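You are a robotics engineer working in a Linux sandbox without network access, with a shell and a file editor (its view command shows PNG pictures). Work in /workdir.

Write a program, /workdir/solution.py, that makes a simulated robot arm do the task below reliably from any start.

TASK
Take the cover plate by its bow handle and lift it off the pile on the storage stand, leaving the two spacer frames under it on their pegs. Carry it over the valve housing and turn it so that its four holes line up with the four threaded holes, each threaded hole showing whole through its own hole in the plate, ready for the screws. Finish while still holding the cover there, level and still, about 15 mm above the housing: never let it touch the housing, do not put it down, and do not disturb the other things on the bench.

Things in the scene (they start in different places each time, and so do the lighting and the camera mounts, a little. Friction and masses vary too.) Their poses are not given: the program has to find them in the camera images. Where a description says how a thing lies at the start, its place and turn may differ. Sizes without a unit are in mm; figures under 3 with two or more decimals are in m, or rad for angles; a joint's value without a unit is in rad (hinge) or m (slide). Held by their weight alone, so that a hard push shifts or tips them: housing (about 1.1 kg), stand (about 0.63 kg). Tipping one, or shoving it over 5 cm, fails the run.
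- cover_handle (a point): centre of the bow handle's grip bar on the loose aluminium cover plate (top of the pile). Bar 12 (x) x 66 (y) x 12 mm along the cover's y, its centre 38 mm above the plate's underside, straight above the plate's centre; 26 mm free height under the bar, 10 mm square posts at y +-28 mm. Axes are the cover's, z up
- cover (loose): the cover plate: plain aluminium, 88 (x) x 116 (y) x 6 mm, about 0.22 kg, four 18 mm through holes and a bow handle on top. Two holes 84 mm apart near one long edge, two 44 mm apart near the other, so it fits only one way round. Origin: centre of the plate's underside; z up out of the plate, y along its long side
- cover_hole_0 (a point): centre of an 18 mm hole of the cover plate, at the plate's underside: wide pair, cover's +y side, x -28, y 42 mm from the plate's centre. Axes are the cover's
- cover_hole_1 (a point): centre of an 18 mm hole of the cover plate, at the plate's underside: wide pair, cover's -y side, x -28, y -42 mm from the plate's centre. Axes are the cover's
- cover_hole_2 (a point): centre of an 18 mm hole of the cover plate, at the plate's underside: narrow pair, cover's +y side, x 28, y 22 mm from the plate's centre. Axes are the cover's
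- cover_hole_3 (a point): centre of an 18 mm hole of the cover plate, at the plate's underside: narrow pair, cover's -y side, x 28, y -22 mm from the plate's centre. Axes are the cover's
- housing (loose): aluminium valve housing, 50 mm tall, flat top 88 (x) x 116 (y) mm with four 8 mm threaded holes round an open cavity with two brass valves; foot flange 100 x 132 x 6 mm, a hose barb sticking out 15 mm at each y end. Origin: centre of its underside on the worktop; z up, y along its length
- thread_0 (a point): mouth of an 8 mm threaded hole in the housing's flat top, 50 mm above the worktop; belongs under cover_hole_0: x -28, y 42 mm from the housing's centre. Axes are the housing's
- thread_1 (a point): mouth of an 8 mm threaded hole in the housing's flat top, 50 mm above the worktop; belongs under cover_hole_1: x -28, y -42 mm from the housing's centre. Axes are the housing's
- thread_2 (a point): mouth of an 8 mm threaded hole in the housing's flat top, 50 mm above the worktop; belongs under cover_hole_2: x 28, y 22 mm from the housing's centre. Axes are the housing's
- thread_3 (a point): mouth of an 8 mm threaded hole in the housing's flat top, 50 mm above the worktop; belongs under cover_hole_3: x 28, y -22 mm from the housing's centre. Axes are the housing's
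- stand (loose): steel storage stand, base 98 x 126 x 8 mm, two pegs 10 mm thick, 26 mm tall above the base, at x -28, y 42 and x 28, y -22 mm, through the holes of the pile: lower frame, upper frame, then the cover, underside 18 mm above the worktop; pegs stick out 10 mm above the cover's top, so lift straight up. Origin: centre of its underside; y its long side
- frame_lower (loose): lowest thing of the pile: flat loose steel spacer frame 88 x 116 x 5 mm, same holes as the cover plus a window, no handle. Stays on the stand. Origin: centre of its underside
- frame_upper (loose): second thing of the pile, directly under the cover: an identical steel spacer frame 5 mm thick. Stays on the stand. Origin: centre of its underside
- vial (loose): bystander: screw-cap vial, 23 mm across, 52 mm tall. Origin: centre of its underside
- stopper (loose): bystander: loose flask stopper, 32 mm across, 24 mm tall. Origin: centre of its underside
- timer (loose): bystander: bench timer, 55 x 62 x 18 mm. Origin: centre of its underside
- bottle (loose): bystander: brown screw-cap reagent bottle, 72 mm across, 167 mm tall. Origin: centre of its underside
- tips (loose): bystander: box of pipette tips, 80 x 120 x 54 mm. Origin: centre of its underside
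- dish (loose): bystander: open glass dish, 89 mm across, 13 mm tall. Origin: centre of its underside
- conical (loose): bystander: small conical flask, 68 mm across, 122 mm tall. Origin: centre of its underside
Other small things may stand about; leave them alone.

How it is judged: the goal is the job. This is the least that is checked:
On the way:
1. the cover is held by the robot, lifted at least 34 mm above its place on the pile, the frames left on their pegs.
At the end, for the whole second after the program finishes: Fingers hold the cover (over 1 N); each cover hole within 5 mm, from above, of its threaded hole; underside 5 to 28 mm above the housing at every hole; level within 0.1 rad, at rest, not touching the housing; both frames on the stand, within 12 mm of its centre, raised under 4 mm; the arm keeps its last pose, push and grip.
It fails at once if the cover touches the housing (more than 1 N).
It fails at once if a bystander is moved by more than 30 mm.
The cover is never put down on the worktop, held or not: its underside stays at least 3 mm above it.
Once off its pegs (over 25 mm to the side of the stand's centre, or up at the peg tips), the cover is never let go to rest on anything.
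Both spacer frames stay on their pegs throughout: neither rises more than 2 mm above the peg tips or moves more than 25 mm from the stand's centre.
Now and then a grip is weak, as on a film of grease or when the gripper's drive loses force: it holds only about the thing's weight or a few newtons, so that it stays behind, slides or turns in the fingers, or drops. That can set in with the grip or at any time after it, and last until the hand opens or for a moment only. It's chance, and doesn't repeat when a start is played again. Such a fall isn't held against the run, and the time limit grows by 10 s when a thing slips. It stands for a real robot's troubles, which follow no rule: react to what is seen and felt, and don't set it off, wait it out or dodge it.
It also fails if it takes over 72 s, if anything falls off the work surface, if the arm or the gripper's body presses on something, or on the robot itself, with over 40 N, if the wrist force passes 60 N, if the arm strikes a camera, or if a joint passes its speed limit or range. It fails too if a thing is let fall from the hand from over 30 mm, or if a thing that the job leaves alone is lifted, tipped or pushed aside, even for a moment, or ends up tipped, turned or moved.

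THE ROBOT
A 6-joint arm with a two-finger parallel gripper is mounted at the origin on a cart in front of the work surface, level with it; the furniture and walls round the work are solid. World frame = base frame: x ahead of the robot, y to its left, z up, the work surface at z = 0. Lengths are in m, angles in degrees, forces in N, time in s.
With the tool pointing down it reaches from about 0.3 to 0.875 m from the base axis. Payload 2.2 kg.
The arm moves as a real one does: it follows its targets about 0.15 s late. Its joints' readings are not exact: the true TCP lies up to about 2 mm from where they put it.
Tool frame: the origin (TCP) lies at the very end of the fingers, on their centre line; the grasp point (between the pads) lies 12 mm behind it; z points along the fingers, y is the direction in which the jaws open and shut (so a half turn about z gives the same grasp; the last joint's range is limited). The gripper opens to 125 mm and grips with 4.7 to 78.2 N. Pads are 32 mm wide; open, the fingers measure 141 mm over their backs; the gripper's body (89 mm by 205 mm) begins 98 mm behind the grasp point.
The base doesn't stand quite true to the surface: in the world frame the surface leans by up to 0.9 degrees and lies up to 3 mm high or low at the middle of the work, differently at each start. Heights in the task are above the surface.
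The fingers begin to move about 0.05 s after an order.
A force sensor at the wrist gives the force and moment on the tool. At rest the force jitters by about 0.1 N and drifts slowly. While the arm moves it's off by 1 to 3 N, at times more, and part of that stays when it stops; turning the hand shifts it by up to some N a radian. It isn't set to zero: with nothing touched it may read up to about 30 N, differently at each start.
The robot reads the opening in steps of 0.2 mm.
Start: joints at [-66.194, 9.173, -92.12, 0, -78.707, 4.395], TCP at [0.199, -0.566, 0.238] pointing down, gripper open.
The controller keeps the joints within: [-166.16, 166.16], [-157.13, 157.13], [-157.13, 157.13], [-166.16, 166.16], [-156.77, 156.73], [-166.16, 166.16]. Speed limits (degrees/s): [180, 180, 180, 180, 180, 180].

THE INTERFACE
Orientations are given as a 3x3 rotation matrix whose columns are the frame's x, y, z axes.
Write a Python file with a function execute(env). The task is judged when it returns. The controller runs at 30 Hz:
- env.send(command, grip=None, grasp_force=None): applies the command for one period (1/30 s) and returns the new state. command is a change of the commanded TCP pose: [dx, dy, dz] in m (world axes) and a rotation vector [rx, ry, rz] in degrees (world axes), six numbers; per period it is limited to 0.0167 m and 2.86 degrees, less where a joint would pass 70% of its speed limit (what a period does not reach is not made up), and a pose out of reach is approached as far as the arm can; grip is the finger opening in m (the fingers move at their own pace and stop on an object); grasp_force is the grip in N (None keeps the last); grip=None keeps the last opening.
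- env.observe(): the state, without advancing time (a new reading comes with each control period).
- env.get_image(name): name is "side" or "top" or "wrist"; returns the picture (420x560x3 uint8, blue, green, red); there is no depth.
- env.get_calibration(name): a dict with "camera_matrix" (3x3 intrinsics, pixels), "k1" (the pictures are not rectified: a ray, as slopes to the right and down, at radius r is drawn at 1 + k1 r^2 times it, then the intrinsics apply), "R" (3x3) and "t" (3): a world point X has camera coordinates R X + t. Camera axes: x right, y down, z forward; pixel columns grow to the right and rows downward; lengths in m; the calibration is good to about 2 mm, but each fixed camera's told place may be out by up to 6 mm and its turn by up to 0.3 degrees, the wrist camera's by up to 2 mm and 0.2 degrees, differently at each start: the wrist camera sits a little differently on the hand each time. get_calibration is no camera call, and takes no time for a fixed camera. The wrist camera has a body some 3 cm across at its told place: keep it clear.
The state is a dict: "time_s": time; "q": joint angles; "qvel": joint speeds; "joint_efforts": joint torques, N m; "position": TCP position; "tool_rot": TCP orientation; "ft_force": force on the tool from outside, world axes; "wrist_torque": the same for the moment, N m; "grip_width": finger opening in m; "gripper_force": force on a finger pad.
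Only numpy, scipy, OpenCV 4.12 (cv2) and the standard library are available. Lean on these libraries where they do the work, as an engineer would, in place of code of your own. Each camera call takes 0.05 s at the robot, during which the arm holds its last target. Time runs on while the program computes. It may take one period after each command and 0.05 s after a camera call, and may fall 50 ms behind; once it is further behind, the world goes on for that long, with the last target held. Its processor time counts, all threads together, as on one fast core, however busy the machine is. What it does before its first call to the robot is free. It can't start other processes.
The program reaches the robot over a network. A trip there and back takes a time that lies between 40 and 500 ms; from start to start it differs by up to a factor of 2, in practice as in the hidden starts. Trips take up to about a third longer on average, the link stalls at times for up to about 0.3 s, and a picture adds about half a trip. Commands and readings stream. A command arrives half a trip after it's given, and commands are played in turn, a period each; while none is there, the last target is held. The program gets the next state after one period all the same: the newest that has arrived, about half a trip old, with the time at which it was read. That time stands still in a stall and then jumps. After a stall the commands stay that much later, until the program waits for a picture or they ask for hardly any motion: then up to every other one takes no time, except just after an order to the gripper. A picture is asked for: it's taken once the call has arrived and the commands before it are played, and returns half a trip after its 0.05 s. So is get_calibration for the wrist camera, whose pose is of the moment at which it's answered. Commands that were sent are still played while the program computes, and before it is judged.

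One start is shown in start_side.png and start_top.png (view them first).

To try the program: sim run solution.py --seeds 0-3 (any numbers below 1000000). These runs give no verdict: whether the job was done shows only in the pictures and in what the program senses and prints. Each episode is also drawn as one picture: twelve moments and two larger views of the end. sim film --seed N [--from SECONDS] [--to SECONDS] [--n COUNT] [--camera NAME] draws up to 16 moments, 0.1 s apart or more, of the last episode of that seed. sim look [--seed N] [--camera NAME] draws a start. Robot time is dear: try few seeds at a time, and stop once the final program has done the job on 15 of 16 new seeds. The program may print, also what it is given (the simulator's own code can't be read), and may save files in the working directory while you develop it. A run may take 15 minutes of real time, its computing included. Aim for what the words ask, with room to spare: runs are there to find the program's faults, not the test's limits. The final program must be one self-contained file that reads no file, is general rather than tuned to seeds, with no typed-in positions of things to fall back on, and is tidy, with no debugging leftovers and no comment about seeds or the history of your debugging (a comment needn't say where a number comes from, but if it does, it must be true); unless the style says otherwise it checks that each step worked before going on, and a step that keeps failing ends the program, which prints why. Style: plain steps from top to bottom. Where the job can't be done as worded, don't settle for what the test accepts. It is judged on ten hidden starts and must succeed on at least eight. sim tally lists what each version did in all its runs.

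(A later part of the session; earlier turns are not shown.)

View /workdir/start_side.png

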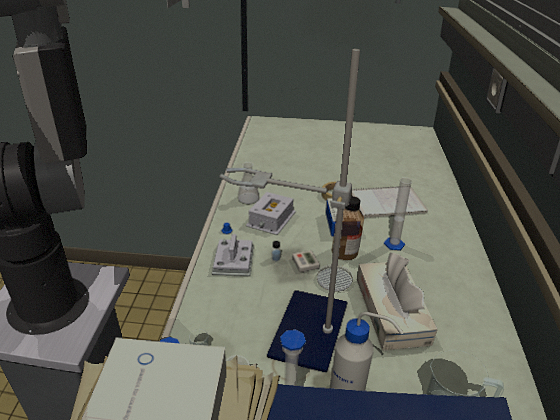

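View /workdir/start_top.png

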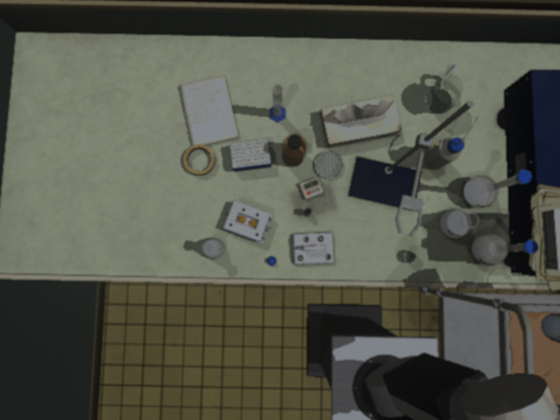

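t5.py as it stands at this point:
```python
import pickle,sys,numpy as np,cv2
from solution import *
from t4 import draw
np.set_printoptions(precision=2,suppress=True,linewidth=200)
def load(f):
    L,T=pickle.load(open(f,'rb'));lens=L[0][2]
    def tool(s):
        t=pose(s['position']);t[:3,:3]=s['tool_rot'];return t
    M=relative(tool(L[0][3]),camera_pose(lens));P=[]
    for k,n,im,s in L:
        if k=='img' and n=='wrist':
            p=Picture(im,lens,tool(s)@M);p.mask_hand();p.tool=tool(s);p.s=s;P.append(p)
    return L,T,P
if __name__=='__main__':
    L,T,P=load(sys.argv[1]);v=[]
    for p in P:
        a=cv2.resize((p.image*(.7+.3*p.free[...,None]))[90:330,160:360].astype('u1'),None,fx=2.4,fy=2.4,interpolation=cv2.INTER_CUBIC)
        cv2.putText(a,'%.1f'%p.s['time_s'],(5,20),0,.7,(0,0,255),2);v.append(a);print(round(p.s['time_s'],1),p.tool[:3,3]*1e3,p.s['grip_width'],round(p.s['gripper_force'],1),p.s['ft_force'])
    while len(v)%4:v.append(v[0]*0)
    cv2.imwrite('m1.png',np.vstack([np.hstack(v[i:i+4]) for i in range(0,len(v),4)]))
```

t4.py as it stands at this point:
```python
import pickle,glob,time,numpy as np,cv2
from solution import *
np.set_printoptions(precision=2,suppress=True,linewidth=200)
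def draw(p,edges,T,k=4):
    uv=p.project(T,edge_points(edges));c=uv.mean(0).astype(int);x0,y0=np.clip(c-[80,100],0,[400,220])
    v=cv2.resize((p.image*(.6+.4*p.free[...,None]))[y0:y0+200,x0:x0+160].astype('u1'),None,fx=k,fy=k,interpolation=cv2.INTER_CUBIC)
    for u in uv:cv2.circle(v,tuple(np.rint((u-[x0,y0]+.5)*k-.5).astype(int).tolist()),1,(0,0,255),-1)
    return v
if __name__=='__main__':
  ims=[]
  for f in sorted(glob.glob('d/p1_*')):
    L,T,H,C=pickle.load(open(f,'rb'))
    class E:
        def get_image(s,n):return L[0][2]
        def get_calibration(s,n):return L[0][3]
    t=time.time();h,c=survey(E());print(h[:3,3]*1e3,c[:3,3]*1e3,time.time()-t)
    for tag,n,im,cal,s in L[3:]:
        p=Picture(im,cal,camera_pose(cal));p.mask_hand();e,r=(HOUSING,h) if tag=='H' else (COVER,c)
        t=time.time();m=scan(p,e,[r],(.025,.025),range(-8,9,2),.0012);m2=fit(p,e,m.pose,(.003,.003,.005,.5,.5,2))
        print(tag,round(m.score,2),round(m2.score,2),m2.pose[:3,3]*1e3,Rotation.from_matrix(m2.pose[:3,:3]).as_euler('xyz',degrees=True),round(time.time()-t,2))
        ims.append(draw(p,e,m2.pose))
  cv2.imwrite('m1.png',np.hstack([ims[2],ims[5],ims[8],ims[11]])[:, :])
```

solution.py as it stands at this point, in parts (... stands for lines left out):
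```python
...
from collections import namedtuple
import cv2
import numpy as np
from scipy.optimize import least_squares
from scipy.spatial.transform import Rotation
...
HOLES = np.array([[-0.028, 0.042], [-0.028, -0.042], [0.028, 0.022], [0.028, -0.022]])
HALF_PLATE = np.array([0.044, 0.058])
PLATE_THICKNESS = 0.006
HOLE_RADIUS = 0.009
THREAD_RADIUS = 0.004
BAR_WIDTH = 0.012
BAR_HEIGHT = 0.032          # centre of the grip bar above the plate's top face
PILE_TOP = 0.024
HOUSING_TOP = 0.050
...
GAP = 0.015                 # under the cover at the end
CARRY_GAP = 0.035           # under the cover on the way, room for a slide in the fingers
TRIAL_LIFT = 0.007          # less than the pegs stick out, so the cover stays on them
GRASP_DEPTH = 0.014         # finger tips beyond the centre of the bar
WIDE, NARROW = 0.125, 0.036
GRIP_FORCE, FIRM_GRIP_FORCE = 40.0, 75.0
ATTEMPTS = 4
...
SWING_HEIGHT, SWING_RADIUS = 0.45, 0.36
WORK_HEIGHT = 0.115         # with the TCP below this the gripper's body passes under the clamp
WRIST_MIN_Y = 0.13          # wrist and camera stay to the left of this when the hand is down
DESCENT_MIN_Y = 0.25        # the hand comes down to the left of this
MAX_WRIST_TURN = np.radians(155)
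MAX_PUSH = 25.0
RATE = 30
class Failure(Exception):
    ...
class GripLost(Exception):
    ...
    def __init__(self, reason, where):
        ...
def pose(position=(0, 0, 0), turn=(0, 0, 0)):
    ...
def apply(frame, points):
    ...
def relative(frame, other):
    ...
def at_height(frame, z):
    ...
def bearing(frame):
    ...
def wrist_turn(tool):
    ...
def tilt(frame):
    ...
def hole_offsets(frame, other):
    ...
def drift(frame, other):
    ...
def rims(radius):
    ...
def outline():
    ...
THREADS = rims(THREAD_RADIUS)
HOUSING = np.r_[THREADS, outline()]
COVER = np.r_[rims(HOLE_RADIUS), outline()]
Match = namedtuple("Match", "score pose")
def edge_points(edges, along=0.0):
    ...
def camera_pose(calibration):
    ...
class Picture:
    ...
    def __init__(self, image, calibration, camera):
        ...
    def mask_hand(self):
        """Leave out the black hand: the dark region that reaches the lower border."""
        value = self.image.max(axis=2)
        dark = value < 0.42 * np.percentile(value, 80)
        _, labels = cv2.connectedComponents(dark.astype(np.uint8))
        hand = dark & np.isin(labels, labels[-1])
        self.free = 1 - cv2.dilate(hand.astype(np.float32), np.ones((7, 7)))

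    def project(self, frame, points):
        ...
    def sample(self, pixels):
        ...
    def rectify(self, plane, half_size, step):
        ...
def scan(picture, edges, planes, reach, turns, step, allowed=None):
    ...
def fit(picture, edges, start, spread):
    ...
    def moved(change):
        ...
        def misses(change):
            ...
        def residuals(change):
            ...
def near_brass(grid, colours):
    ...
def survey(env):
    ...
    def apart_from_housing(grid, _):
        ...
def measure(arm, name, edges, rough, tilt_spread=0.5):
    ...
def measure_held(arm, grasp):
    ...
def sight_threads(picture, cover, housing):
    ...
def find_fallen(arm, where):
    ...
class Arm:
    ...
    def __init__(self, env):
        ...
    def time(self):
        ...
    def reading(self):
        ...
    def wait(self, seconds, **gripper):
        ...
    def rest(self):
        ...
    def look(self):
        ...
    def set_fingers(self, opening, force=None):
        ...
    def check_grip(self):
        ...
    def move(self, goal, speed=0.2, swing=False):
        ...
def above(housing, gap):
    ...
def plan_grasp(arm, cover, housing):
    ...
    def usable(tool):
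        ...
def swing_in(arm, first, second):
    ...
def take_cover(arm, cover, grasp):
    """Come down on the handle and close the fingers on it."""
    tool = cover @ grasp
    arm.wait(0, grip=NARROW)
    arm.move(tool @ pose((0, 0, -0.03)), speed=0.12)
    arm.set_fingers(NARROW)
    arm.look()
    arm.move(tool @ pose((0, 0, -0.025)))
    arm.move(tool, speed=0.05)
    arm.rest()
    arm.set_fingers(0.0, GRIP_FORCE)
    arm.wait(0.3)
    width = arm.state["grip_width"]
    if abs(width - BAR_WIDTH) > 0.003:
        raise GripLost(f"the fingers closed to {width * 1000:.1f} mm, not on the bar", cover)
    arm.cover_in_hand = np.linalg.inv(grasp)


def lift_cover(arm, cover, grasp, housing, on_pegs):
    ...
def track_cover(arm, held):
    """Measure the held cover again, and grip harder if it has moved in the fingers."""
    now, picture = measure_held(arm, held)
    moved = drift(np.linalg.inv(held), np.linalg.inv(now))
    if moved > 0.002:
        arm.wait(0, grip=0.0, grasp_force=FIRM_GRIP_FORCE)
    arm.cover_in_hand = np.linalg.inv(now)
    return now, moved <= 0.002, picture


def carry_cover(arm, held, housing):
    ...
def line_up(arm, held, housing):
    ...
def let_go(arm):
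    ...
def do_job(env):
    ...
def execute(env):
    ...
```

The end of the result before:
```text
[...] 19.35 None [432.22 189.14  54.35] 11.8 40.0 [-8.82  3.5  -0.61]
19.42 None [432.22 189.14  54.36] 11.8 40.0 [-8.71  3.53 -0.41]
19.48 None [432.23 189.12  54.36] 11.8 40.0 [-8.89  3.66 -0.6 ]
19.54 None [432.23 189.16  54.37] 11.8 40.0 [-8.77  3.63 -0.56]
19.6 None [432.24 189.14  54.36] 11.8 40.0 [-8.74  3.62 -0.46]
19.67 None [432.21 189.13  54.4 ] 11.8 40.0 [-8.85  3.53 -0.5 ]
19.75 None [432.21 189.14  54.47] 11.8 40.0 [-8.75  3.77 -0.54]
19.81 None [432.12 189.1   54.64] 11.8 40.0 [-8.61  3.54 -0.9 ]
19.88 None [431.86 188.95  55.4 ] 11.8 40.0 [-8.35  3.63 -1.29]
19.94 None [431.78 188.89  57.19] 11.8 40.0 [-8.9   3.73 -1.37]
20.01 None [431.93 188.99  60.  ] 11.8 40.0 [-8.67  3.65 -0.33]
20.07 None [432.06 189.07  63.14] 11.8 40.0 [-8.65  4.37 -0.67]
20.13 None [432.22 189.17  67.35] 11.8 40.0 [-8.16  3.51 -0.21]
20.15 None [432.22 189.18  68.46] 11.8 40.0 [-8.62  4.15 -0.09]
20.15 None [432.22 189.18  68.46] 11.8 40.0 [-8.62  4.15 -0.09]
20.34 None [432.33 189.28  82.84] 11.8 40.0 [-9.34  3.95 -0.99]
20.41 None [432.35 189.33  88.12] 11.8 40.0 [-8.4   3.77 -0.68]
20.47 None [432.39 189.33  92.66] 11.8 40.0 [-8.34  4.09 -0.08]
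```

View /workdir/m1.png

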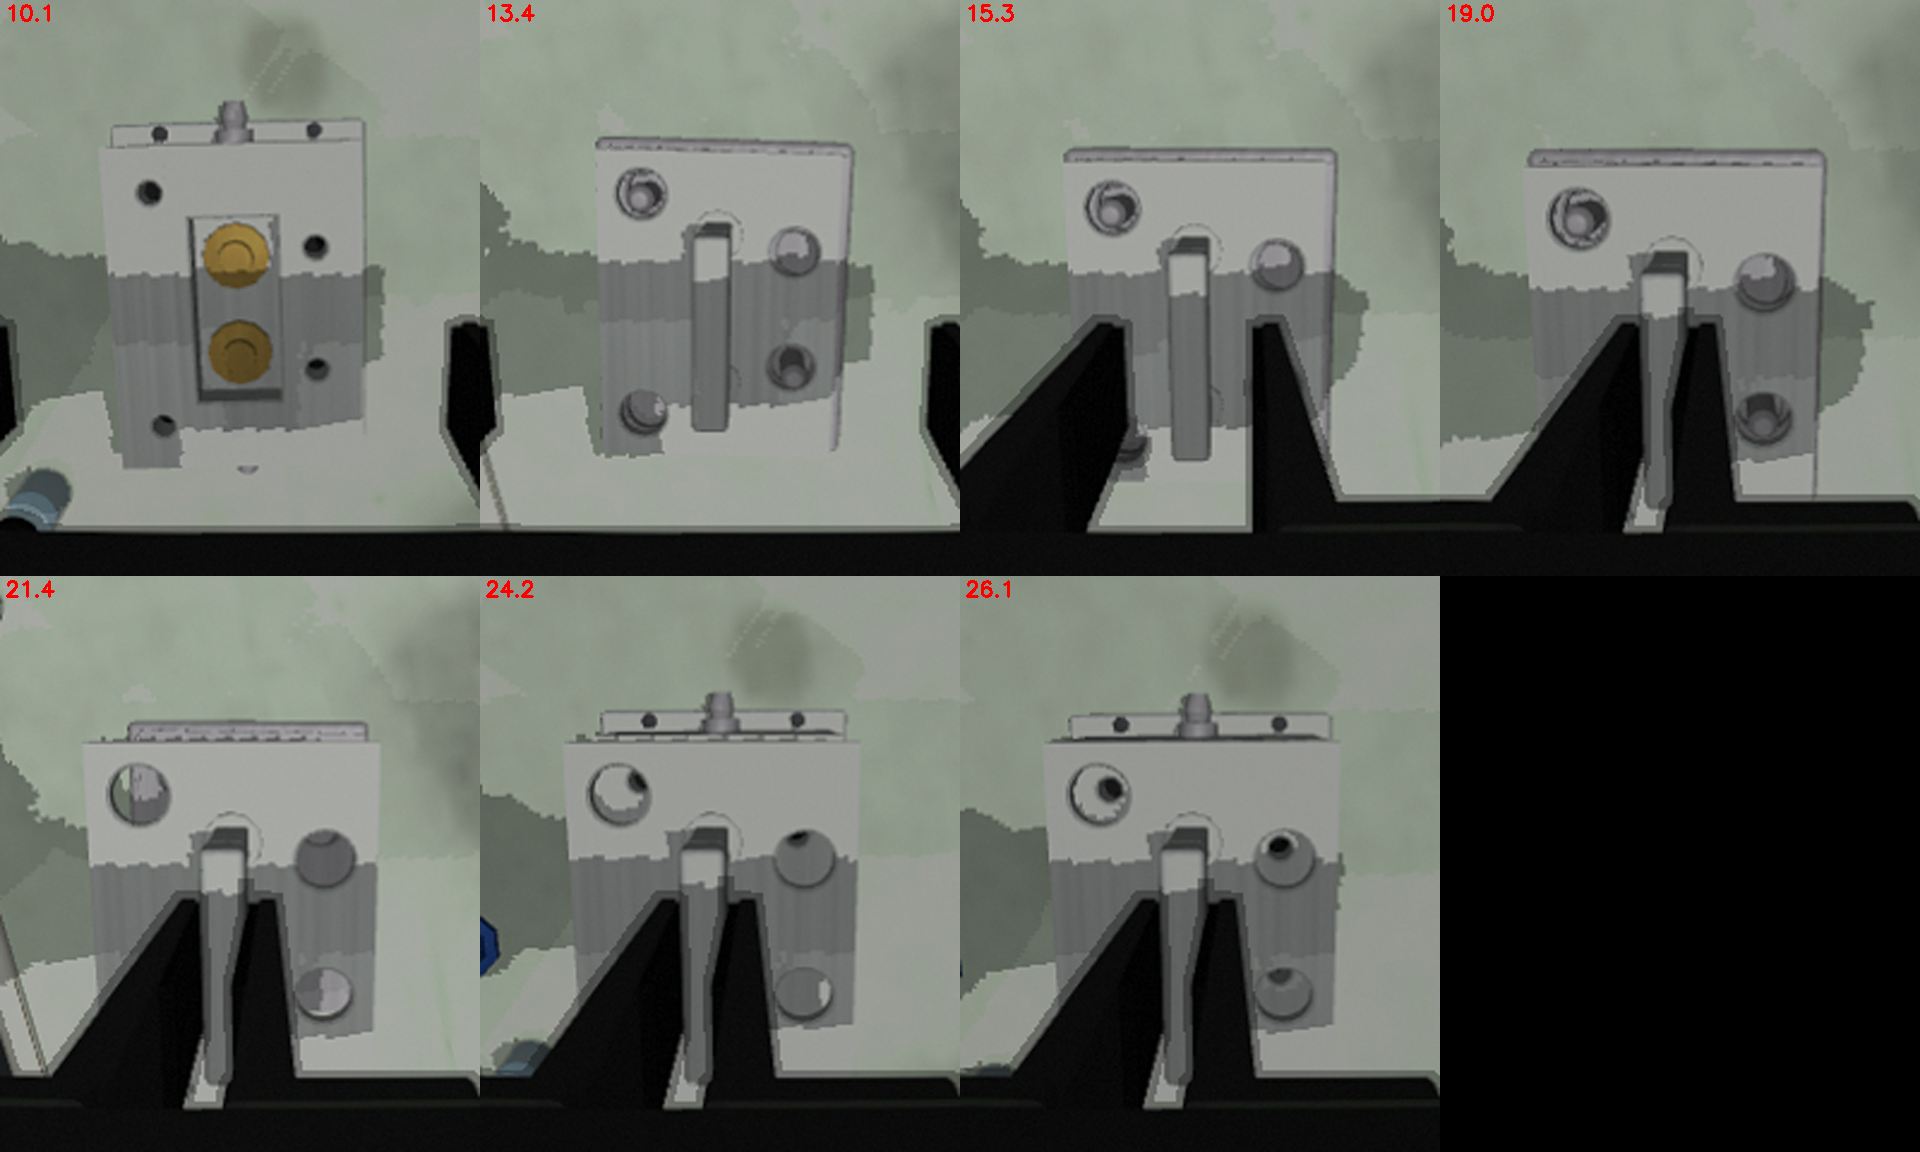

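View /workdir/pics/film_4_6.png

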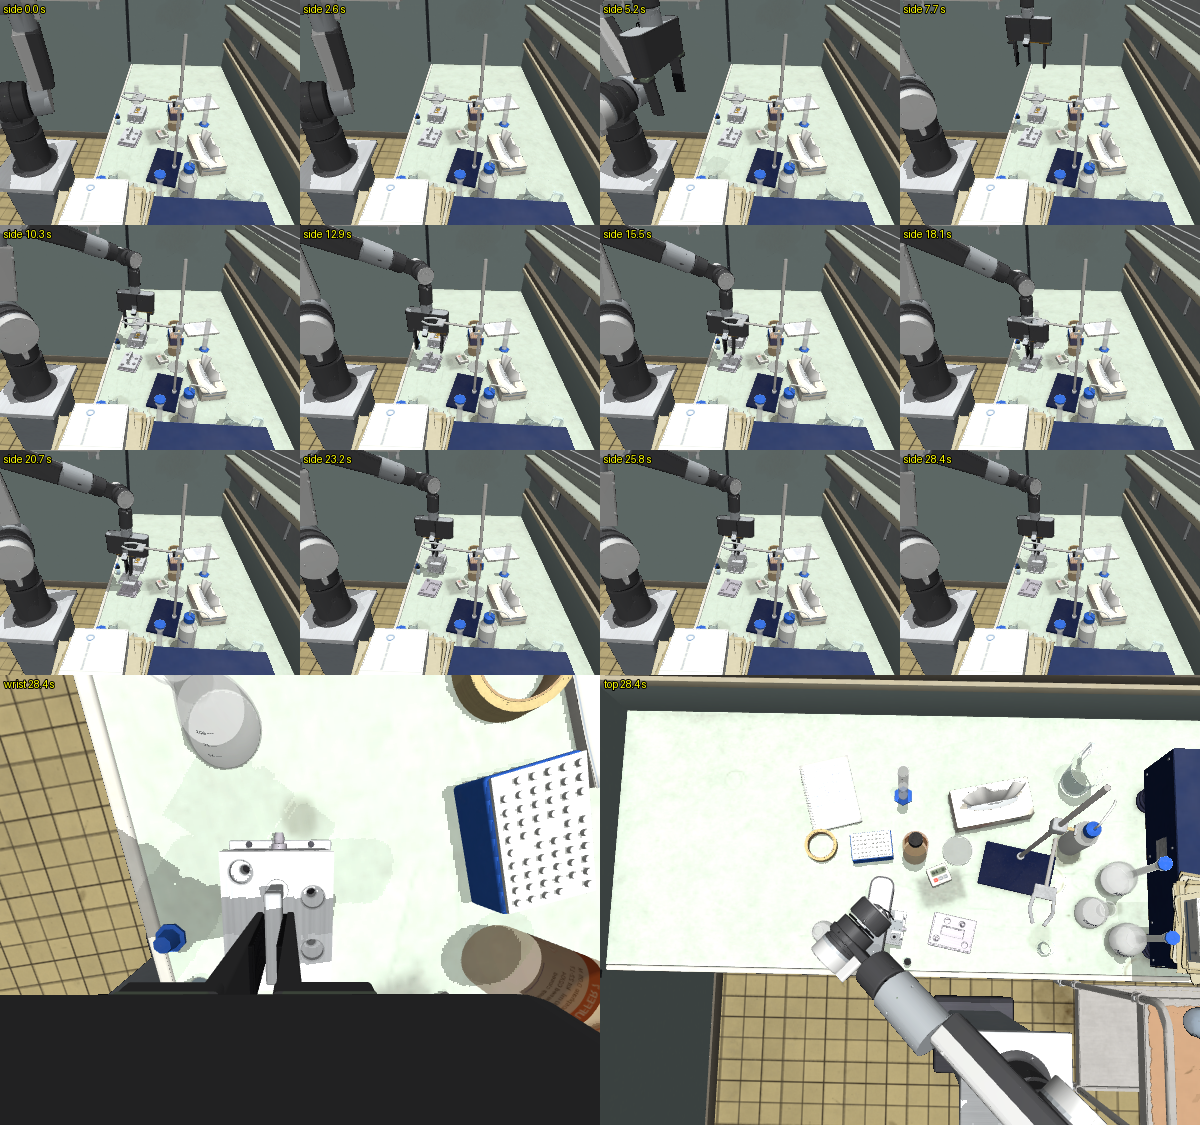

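```bash
cd /workdir; python3 - <<'E'
s=open('solution.py').read()
s=s.replace("    arm.move(tool @ pose((0, 0, -0.025)))\n","")
s=s.replace("if moved > 0.002:","if moved > 0.003:").replace("moved <= 0.002","moved <= 0.003")
open('solution.py','w').write(s)
E
cat solution.py wrap.txt > dev.py; for s in 27 40 10 35; do sim run dev.py --seeds $s; done
```

```text
seed 27: ran (30.67 s, 1.43 s of it while the program computed)
  peaks (forces smoothed over 0.04 s; joint_speed as a share of its limit): {'wrist_N': 3.35, 'joint_speed': 0.24}
  printed:
     11.0 s  housing at [0.4638 0.0595 0.0491], match 0.97
     15.3 s  cover at [0.5158 0.3697 0.0258], match 0.88
     20.8 s  cover in the hand 2.7 mm from where it was, match 0.96
     22.9 s  cover in the hand 0.5 mm from where it was, match 0.94
     26.6 s  cover in the hand 0.5 mm from where it was, match 0.98
     28.4 s  cover in the hand 0.2 mm from where it was, match 0.95
     28.4 s  holes within 0.2 mm, gap 15.4 to 15.4 mm, threads hidden from the camera
    Done: holding the cover lined up over the housing.
    d/r_6256023329000015026.pkl
seed 27 drawn, picture: /workdir/pics/film_5_27.png
1 run
seed 40: ran (32.97 s, 2.02 s of it while the program computed)
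  peaks (forces smoothed over 0.04 s; joint_speed as a share of its limit): {'wrist_N': 2.6, 'joint_speed': 0.25}
  printed:
     11.4 s  housing at [0.4622 0.1052 0.0537], match 0.99
     16.1 s  cover at [0.4783 0.4658 0.0252], match 0.96
     21.8 s  cover in the hand 1.0 mm from where it was, match 0.90
     24.2 s  cover in the hand 0.6 mm from where it was, match 0.91
     28.5 s  cover in the hand 0.7 mm from where it was, match 0.97
     30.6 s  cover in the hand 1.9 mm from where it was, match 0.96
    sighted [[-0.1, 0.6, -0.0], [0.1, 0.6, -0.0], [-0.0, 0.7, -0.0], [0.0, 0.7, -0.0]]
     30.6 s  holes within 0.6 mm, gap 15.2 to 16.6 mm, threads seen through the holes
    Done: holding the cover lined up over the housing.
    d/r_6077120722515971072.pkl
seed 40 drawn, picture: /workdir/pics/film_6_40.png
1 run
seed 10: ran (29.78 s, 1.81 s of it while the program computed)
  peaks (forces smoothed over 0.04 s; joint_speed as a share of its limit): {'wrist_N': 3.75, 'joint_speed': 0.28}
  printed:
     10.7 s  housing at [0.5207 0.4001 0.0528], match 0.97
     14.5 s  cover at [0.4334 0.1475 0.0258], match 0.98
     20.0 s  cover in the hand 1.0 mm from where it was, match 0.98
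     22.2 s  cover in the hand 0.4 mm from where it was, match 0.96
     25.5 s  cover in the hand 1.4 mm from where it was, match 0.92
     27.5 s  cover in the hand 2.3 mm from where it was, match 0.93
    sighted [[-0.2, -0.4, 0.0], [-0.2, -0.4, 0.0], [-0.2, -0.4, 0.0], [-0.2, -0.4, 0.0]]
     27.5 s  holes within 0.7 mm, gap 13.4 to 15.2 mm, threads seen through the holes
    Done: holding the cover lined up over the housing.
    d/r_1464032289463347102.pkl
seed 10 drawn, picture: /workdir/pics/film_7_10.png
1 run
seed 35: ran (37.03 s, 2.68 s of it while the program computed)
  peaks (forces smoothed over 0.04 s; joint_speed as a share of its limit): {'wrist_N': 3.1, 'joint_speed': 0.19}
  printed:
     11.2 s  housing at [0.4485 0.2138 0.0492], match 0.98
     14.5 s  cover at [0.5668 0.3813 0.0257], match 0.95
     19.8 s  cover in the hand 2.7 mm from where it was, match 0.88
     22.1 s  cover in the hand 0.3 mm from where it was, match 0.89
     25.0 s  cover in the hand 2.5 mm from where it was, match 0.94
     26.8 s  cover in the hand 5.3 mm from where it was, match 0.71
    sighted [[0.6, 0.1, -0.0], [0.6, 0.1, -0.0], [0.6, 0.1, -0.0], [0.6, 0.1, -0.0]]
     27.0 s  holes within 2.4 mm, gap 14.5 to 19.9 mm, threads seen through the holes
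     28.5 s  cover in the hand 2.5 mm from where it was, match 0.97
    sighted [[0.2, 0.3, 0.0], [0.1, 0.3, 0.0], [0.1, 0.2, 0.0], [0.1, 0.2, 0.0]]
     28.5 s  holes within 2.6 mm, gap 14.5 to 14.8 mm, threads seen through the holes
     30.1 s  cover in the hand 2.7 mm from where it was, match 0.89
    sighted [[-0.0, -0.2, 0.0], [0.1, -0.2, 0.0], [0.0, -0.1, 0.0], [0.1, -0.1, 0.0]]
     30.1 s  holes within 0.9 mm, gap 12.4 to 16.0 mm, threads seen through the holes
     31.7 s  cover in the hand 3.3 mm from where it was, match 0.93
    sighted [[0.0, 0.1, 0.0], [-0.0, 0.1, 0.0], [0.0, 0.0, 0.0], [-0.0, 0.0, 0.0]]
     31.9 s  holes within 0.9 mm, gap 13.9 to 18.2 mm, threads seen through the holes
     33.2 s  cover in the hand 10.0 mm from where it was, match 0.84
    sighted [[-0.1, -0.1, 0.0], [0.1, -0.1, 0.0], [-0.0, 0.1, 0.0], [0.1, 0.1, 0.0]]
     33.5 s  holes within 2.3 mm, gap 5.2 to 10.7 mm, threads seen through the holes
     34.8 s  cover in the hand 10.7 mm from where it was, match 0.87
    sighted [[0.0, 0.1, 0.0], [-0.2, 0.1, 0.0], [-0.0, 0.0, 0.0], [-0.1, 0.0, 0.0]]
     35.0 s  holes within 1.4 mm, gap 11.8 to 25.7 mm, threads seen through the holes
    Stopped: the cover does not settle over the threads.
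    d/r_2752570064896003145.pkl
seed 35 drawn, picture: /workdir/pics/film_8_35.png
1 run
```

```bash
cd /workdir; python3 t5.py d/r_6256023329000015026.pkl; cp m1.png m2.png; python3 t5.py d/r_2752570064896003145.pkl
```

View /workdir/m1.png

View /workdir/m2.png

View /workdir/pics/film_5_27.png

```text
11.0 [466.46  47.53 105.46] 0.12509499999999998 0.0 [-7.34  2.12  1.71]
15.3 [515.33 361.23  94.2 ] 0.12509499999999998 0.0 [-7.08  2.    1.87]
17.2 [517.34 374.52  72.66] 0.036051 0.0 [-6.93  2.17  2.09]
20.8 [514.02 365.08  51.51] 0.011819999999999999 40.0 [-6.88  2.02 -1.28]
22.9 [513.8  364.92 107.75] 0.011819999999999999 40.0 [-6.85  2.14 -1.35]
26.6 [460.26  54.96 108.46] 0.011819999999999999 40.0 [-7.36  2.07 -0.93]
28.4 [460.39  54.94  88.61] 0.011819999999999999 40.0 [-7.07  1.91 -1.  ]
11.2 [446.38 211.02 104.6 ] 0.12509499999999998 0.0 [-4.75  3.1  -1.09]
14.5 [562.22 380.81  94.5 ] 0.12509499999999998 0.0 [-5.14  3.34 -1.1 ]
16.4 [566.55 381.31  73.27] 0.036051 0.0 [-5.04  3.19 -1.15]
19.8 [566.57 381.13  50.54] 0.011819999999999999 40.0 [-4.96  3.12 -2.89]
22.1 [566.8  381.18 110.1 ] 0.011819999999999999 40.0 [-5.08  2.99 -2.8 ]
25.0 [447.24 214.11 109.73] 0.011819999999999999 40.0 [-5.14  3.34 -2.8 ]
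26.8 [447.06 213.34  90.74] 0.011819999999999999 40.0 [-5.45  3.33 -3.12]
28.5 [449.52 211.19  88.33] 0.011623 75.0 [-5.06  2.96 -2.97]
30.1 [448.12 213.22  88.72] 0.011623 75.0 [-5.17  3.21 -2.93]
31.7 [448.22 213.28  89.56] 0.011623 75.0 [-4.93  3.23 -3.12]
33.2 [448.29 213.25  88.63] 0.011623 75.0 [-5.49  3.03 -3.18]
34.8 [447.25 212.45  95.55] 0.011623 75.0 [-4.79  2.91 -2.68]
```

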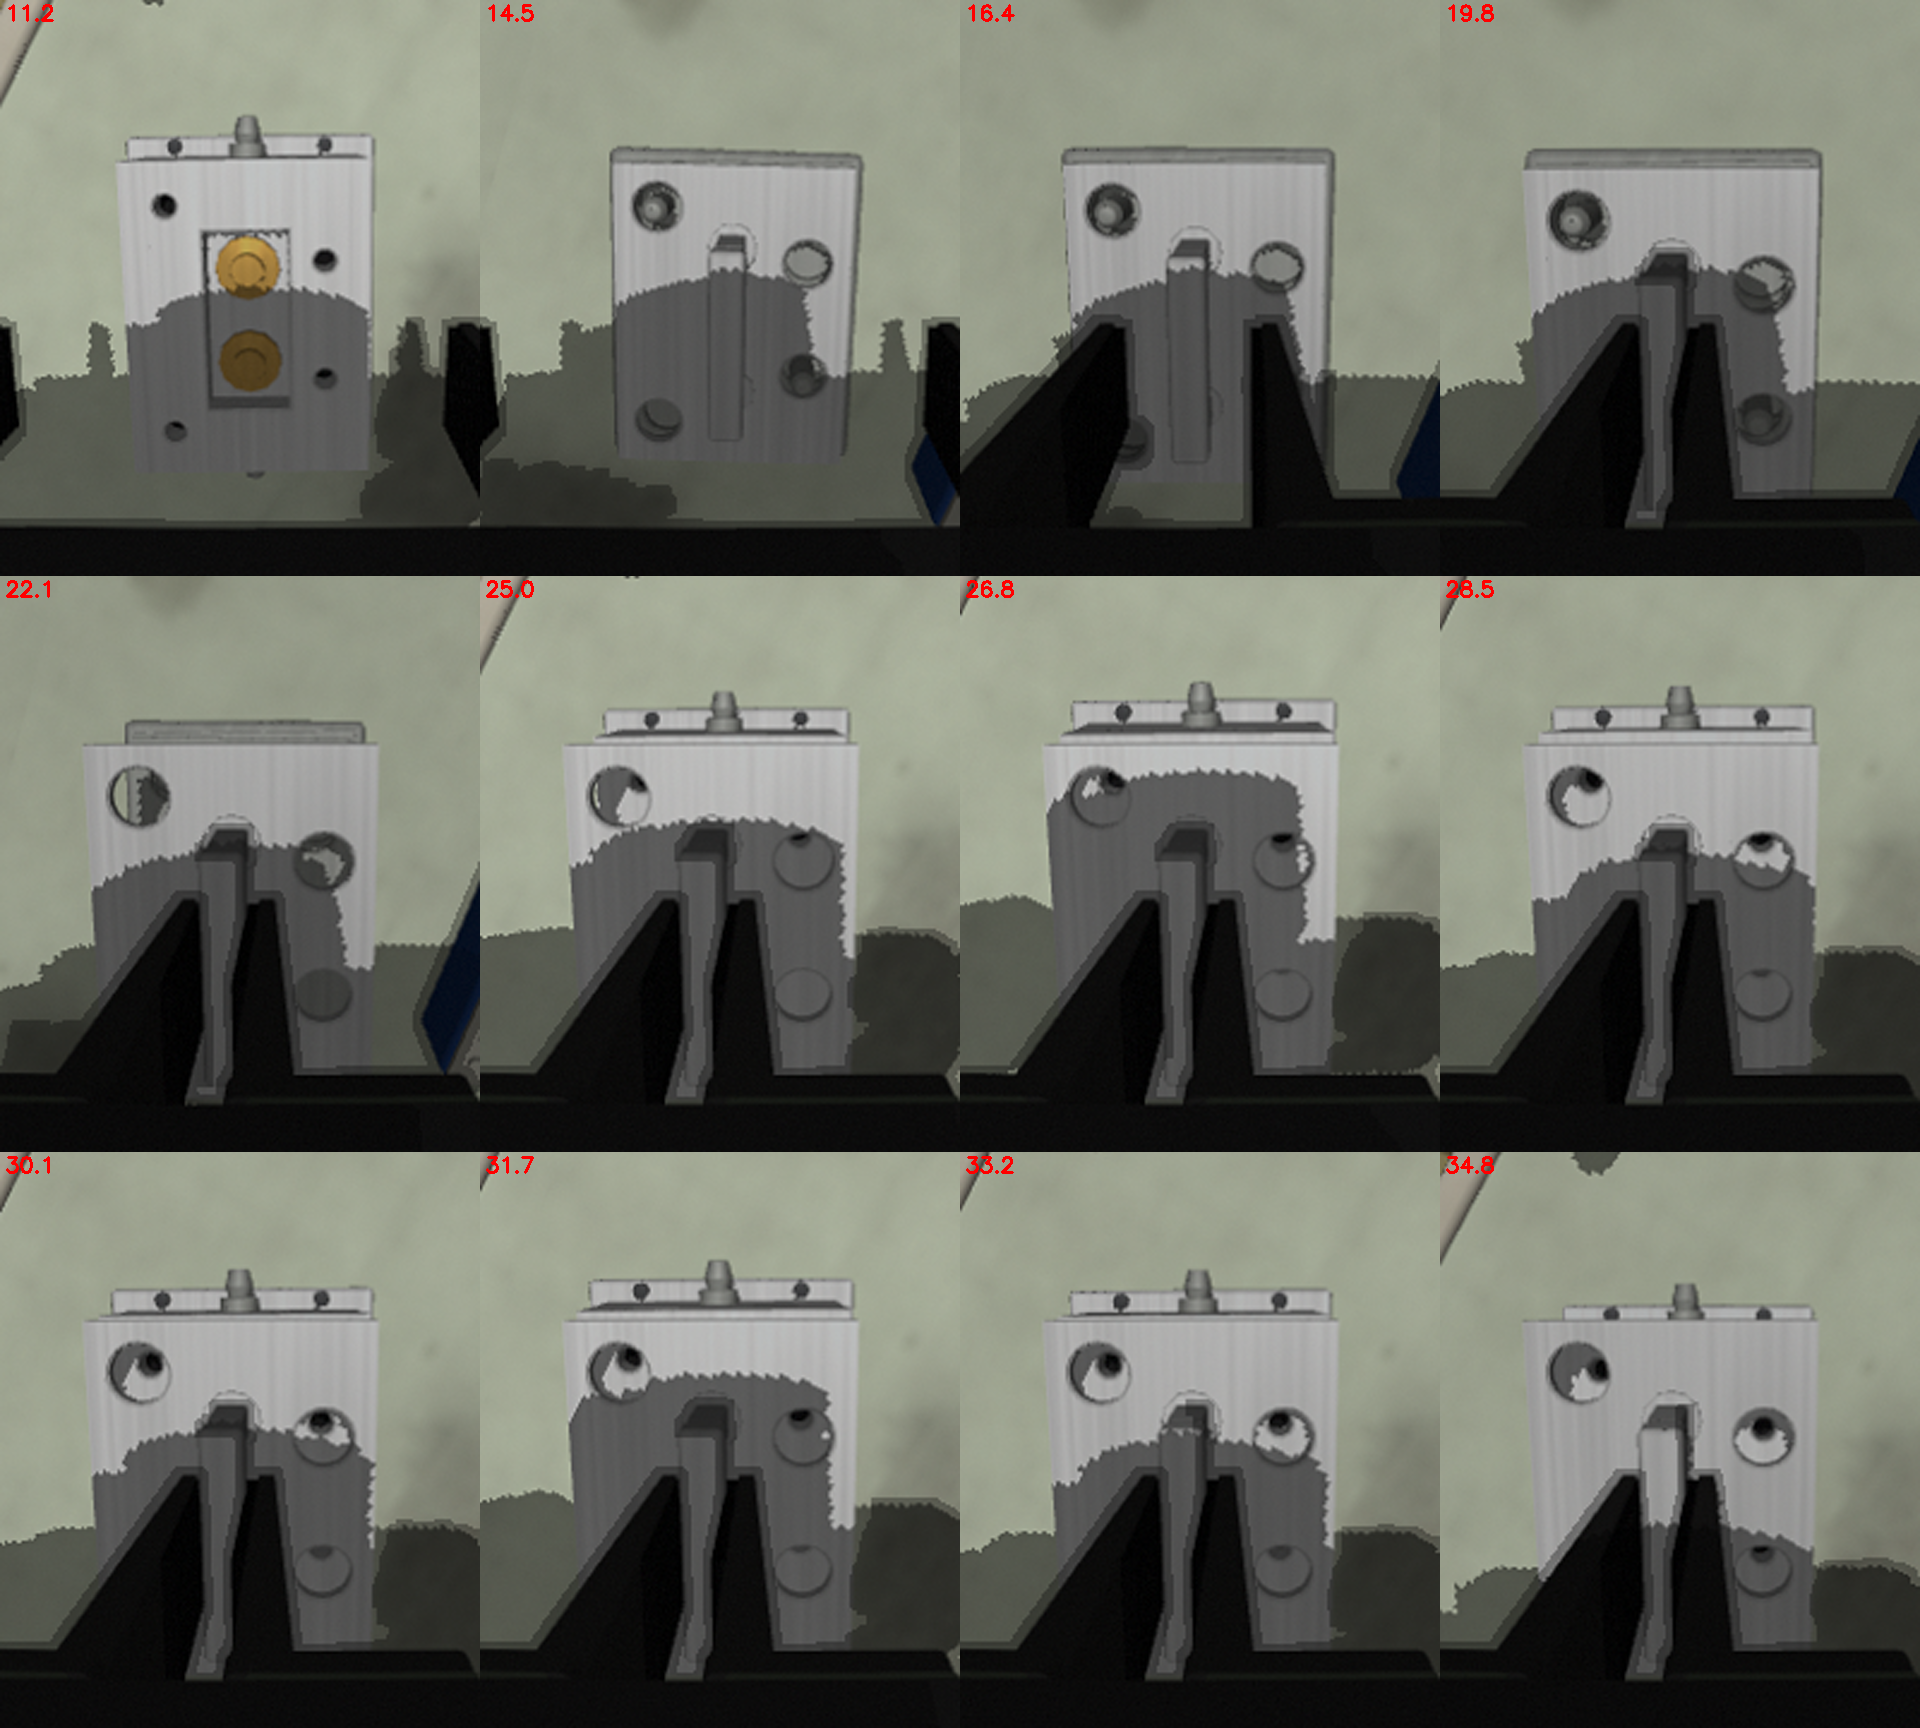

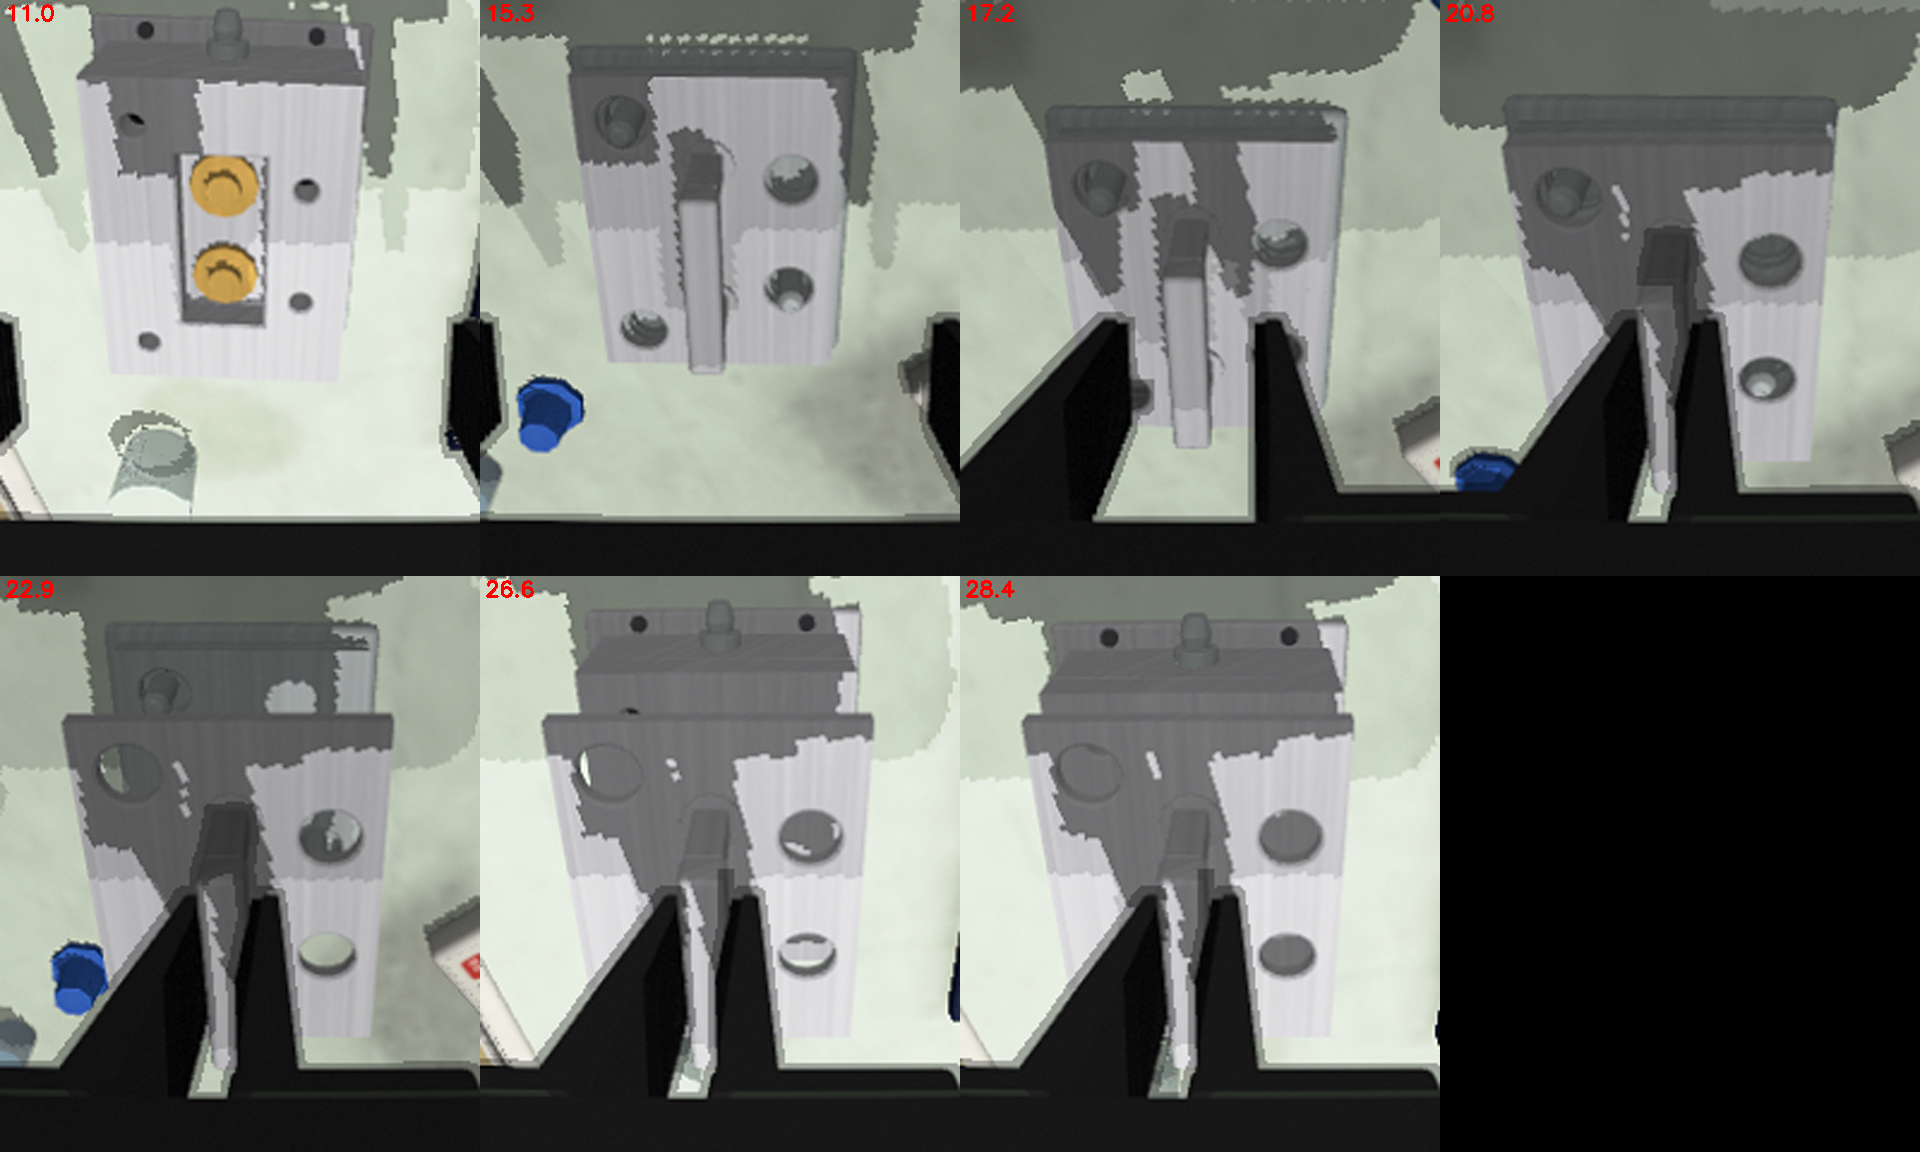

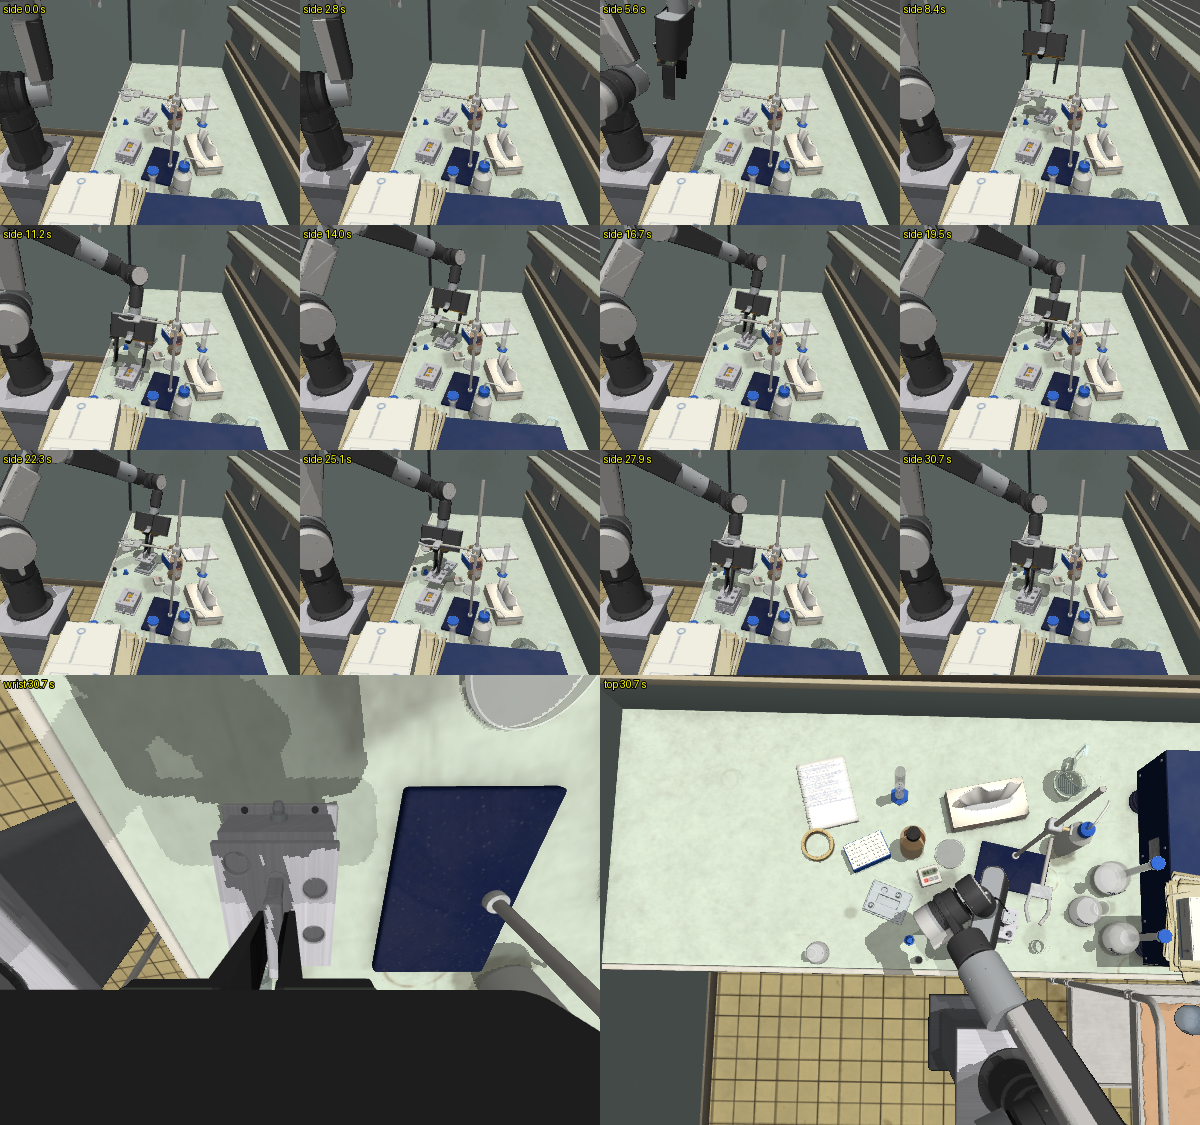

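```bash
cd /workdir; sed -i 's/dark = value < 0.42/dark = value < 0.3/' solution.py; cat > t6.py <<'E'
import glob,numpy as np,cv2,time
from solution import *
from t5 import load
from t4 import draw
ims=[]
for f in sorted(glob.glob('d/r_*')):
    L,T,P=load(f);P=[p for p in P if .009<p.s['grip_width']<.014]
    t=P[0].tool;lean=np.degrees(np.arcsin(-t[2,0]))
    grasp=pose((0,0,BAR_HEIGHT),(180-lean,0,0))@pose((0,0,GRASP_DEPTH),(0,0,-90));print(f,round(lean,1))
    for p in P:
        e=p.tool@np.linalg.inv(grasp);o=[]
        m=fit(p,COVER,e,(.002,.0015,.0015,.5,.5,.7));m0=m
        for k in range(2):m=fit(p,COVER,m.pose,(.002,.01,.01,15,.3,.7))
        for q in (m0,m):
            r=relative(e,q.pose);o+=[round(q.score,2),r[:3,3]*1e3,Rotation.from_matrix(r[:3,:3]).as_rotvec(degrees=True)]
        print(*o)
    ims.append(draw(p,COVER,m.pose,3))
cv2.imwrite('m1.png',np.hstack(ims))
E
python3 t6.py
```

View /workdir/m1.png

```text
d/r_1464032289463347102.pkl -0.1
0.98 [-0.76  0.38 -0.35] [0.14 0.34 0.02] 0.98 [-0.73  0.38 -0.35] [0.4  0.52 0.02]
0.96 [-0.73  0.42 -0.42] [0.12 0.29 0.1 ] 0.95 [-0.71  0.42 -0.55] [0.37 0.46 0.11]
0.97 [-0.81 -0.2  -0.53] [-0.    0.18  0.01] 0.92 [-0.8  -0.24 -0.51] [-0.39  0.32  0.  ]
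0.94 [-0.69  1.29  0.35] [-0.17  0.07  0.02] 0.95 [-0.8   1.29  0.22] [-1.17  0.1   0.12]
d/r_2752570064896003145.pkl -0.1
0.92 [ 0.88 -0.27 -1.59] [0.23 0.28 0.04] 0.89 [ 0.9  -0.36 -1.7 ] [1.05 0.37 0.06]
0.86 [ 0.92 -0.   -1.13] [0.2  0.17 0.05] 0.86 [ 0.96 -0.27 -1.61] [1.16 0.27 0.08]
0.97 [ 1.    0.42 -0.08] [ 0.03 -0.04  0.01] 0.96 [ 1.02  0.43 -0.11] [ 0.17 -0.05  0.01]
0.99 [ 1.08  0.48 -0.15] [0.05 0.07 0.04] 0.98 [ 1.13  0.54 -0.18] [0.2  0.15 0.08]
0.97 [ 0.97  0.41 -0.31] [0.06 0.02 0.11] 0.97 [ 1.    0.42 -0.34] [0.12 0.04 0.12]
0.96 [1.08 1.12 0.01] [-0.18 -0.04  0.33] 0.96 [1.09 1.14 0.13] [-1.2  -0.05  0.38]
0.96 [ 1.03  0.44 -0.18] [0.06 0.07 0.01] 0.97 [ 1.04  0.48 -0.18] [0.27 0.09 0.03]
0.97 [1.04 0.98 0.06] [-0.18 -0.07  0.2 ] 0.96 [1.04 1.01 0.13] [-0.94 -0.06  0.29]
0.99 [ 0.98  0.4  -0.36] [-0.07  0.02  0.09] 0.97 [ 0.98  0.44 -0.41] [-0.39  0.09  0.13]
d/r_6077120722515971072.pkl 10.1
0.87 [-0.89  0.17 -0.29] [0.05 0.27 0.01] 0.89 [-0.88  0.17 -0.29] [ 0.01  0.44 -0.01]
0.93 [-0.97  0.15 -0.54] [-0.    0.35  0.03] 0.91 [-0.96  0.12 -0.6 ] [-0.01  0.54  0.01]
0.96 [-0.98  0.05 -0.27] [0.14 0.49 0.07] 0.96 [-0.94  0.03 -0.35] [0.25 0.76 0.02]
0.96 [-0.97  0.09 -0.33] [0.12 0.48 0.03] 0.95 [-0.94  0.11 -0.3 ] [ 0.24  0.75 -0.02]
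d/r_6256023329000015026.pkl 19.7
0.94 [2.27 0.13 0.54] [0.43 0.27 0.14] 0.92 [2.3  0.38 0.76] [1.09 0.29 0.  ]
0.94 [2.28 0.37 0.72] [0.26 0.3  0.28] 0.94 [2.31 0.41 0.79] [0.46 0.43 0.31]
0.98 [2.18 0.04 0.42] [0.35 0.29 0.26] 0.97 [2.2  0.26 0.51] [0.85 0.34 0.22]
0.96 [2.21 0.13 0.52] [0.41 0.29 0.24] 0.95 [2.22 0.27 0.66] [0.76 0.3  0.21]
d/r_8182579790032925887.pkl -0.1
0.94 [1.38 0.39 0.08] [0.39 0.41 0.15] 0.92 [1.45 0.45 0.17] [1.89 0.58 0.02]
0.87 [ 1.13  0.37 -0.37] [0.17 0.3  0.06] 0.85 [ 1.15  0.36 -0.46] [0.63 0.45 0.01]
0.86 [ 1.2   0.36 -0.06] [0.08 0.34 0.02] 0.86 [ 1.23  0.34 -0.15] [0.4  0.57 0.03]
0.86 [1.27 0.57 0.08] [0.18 0.28 0.16] 0.85 [1.28 0.59 0.07] [0.53 0.43 0.12]
```

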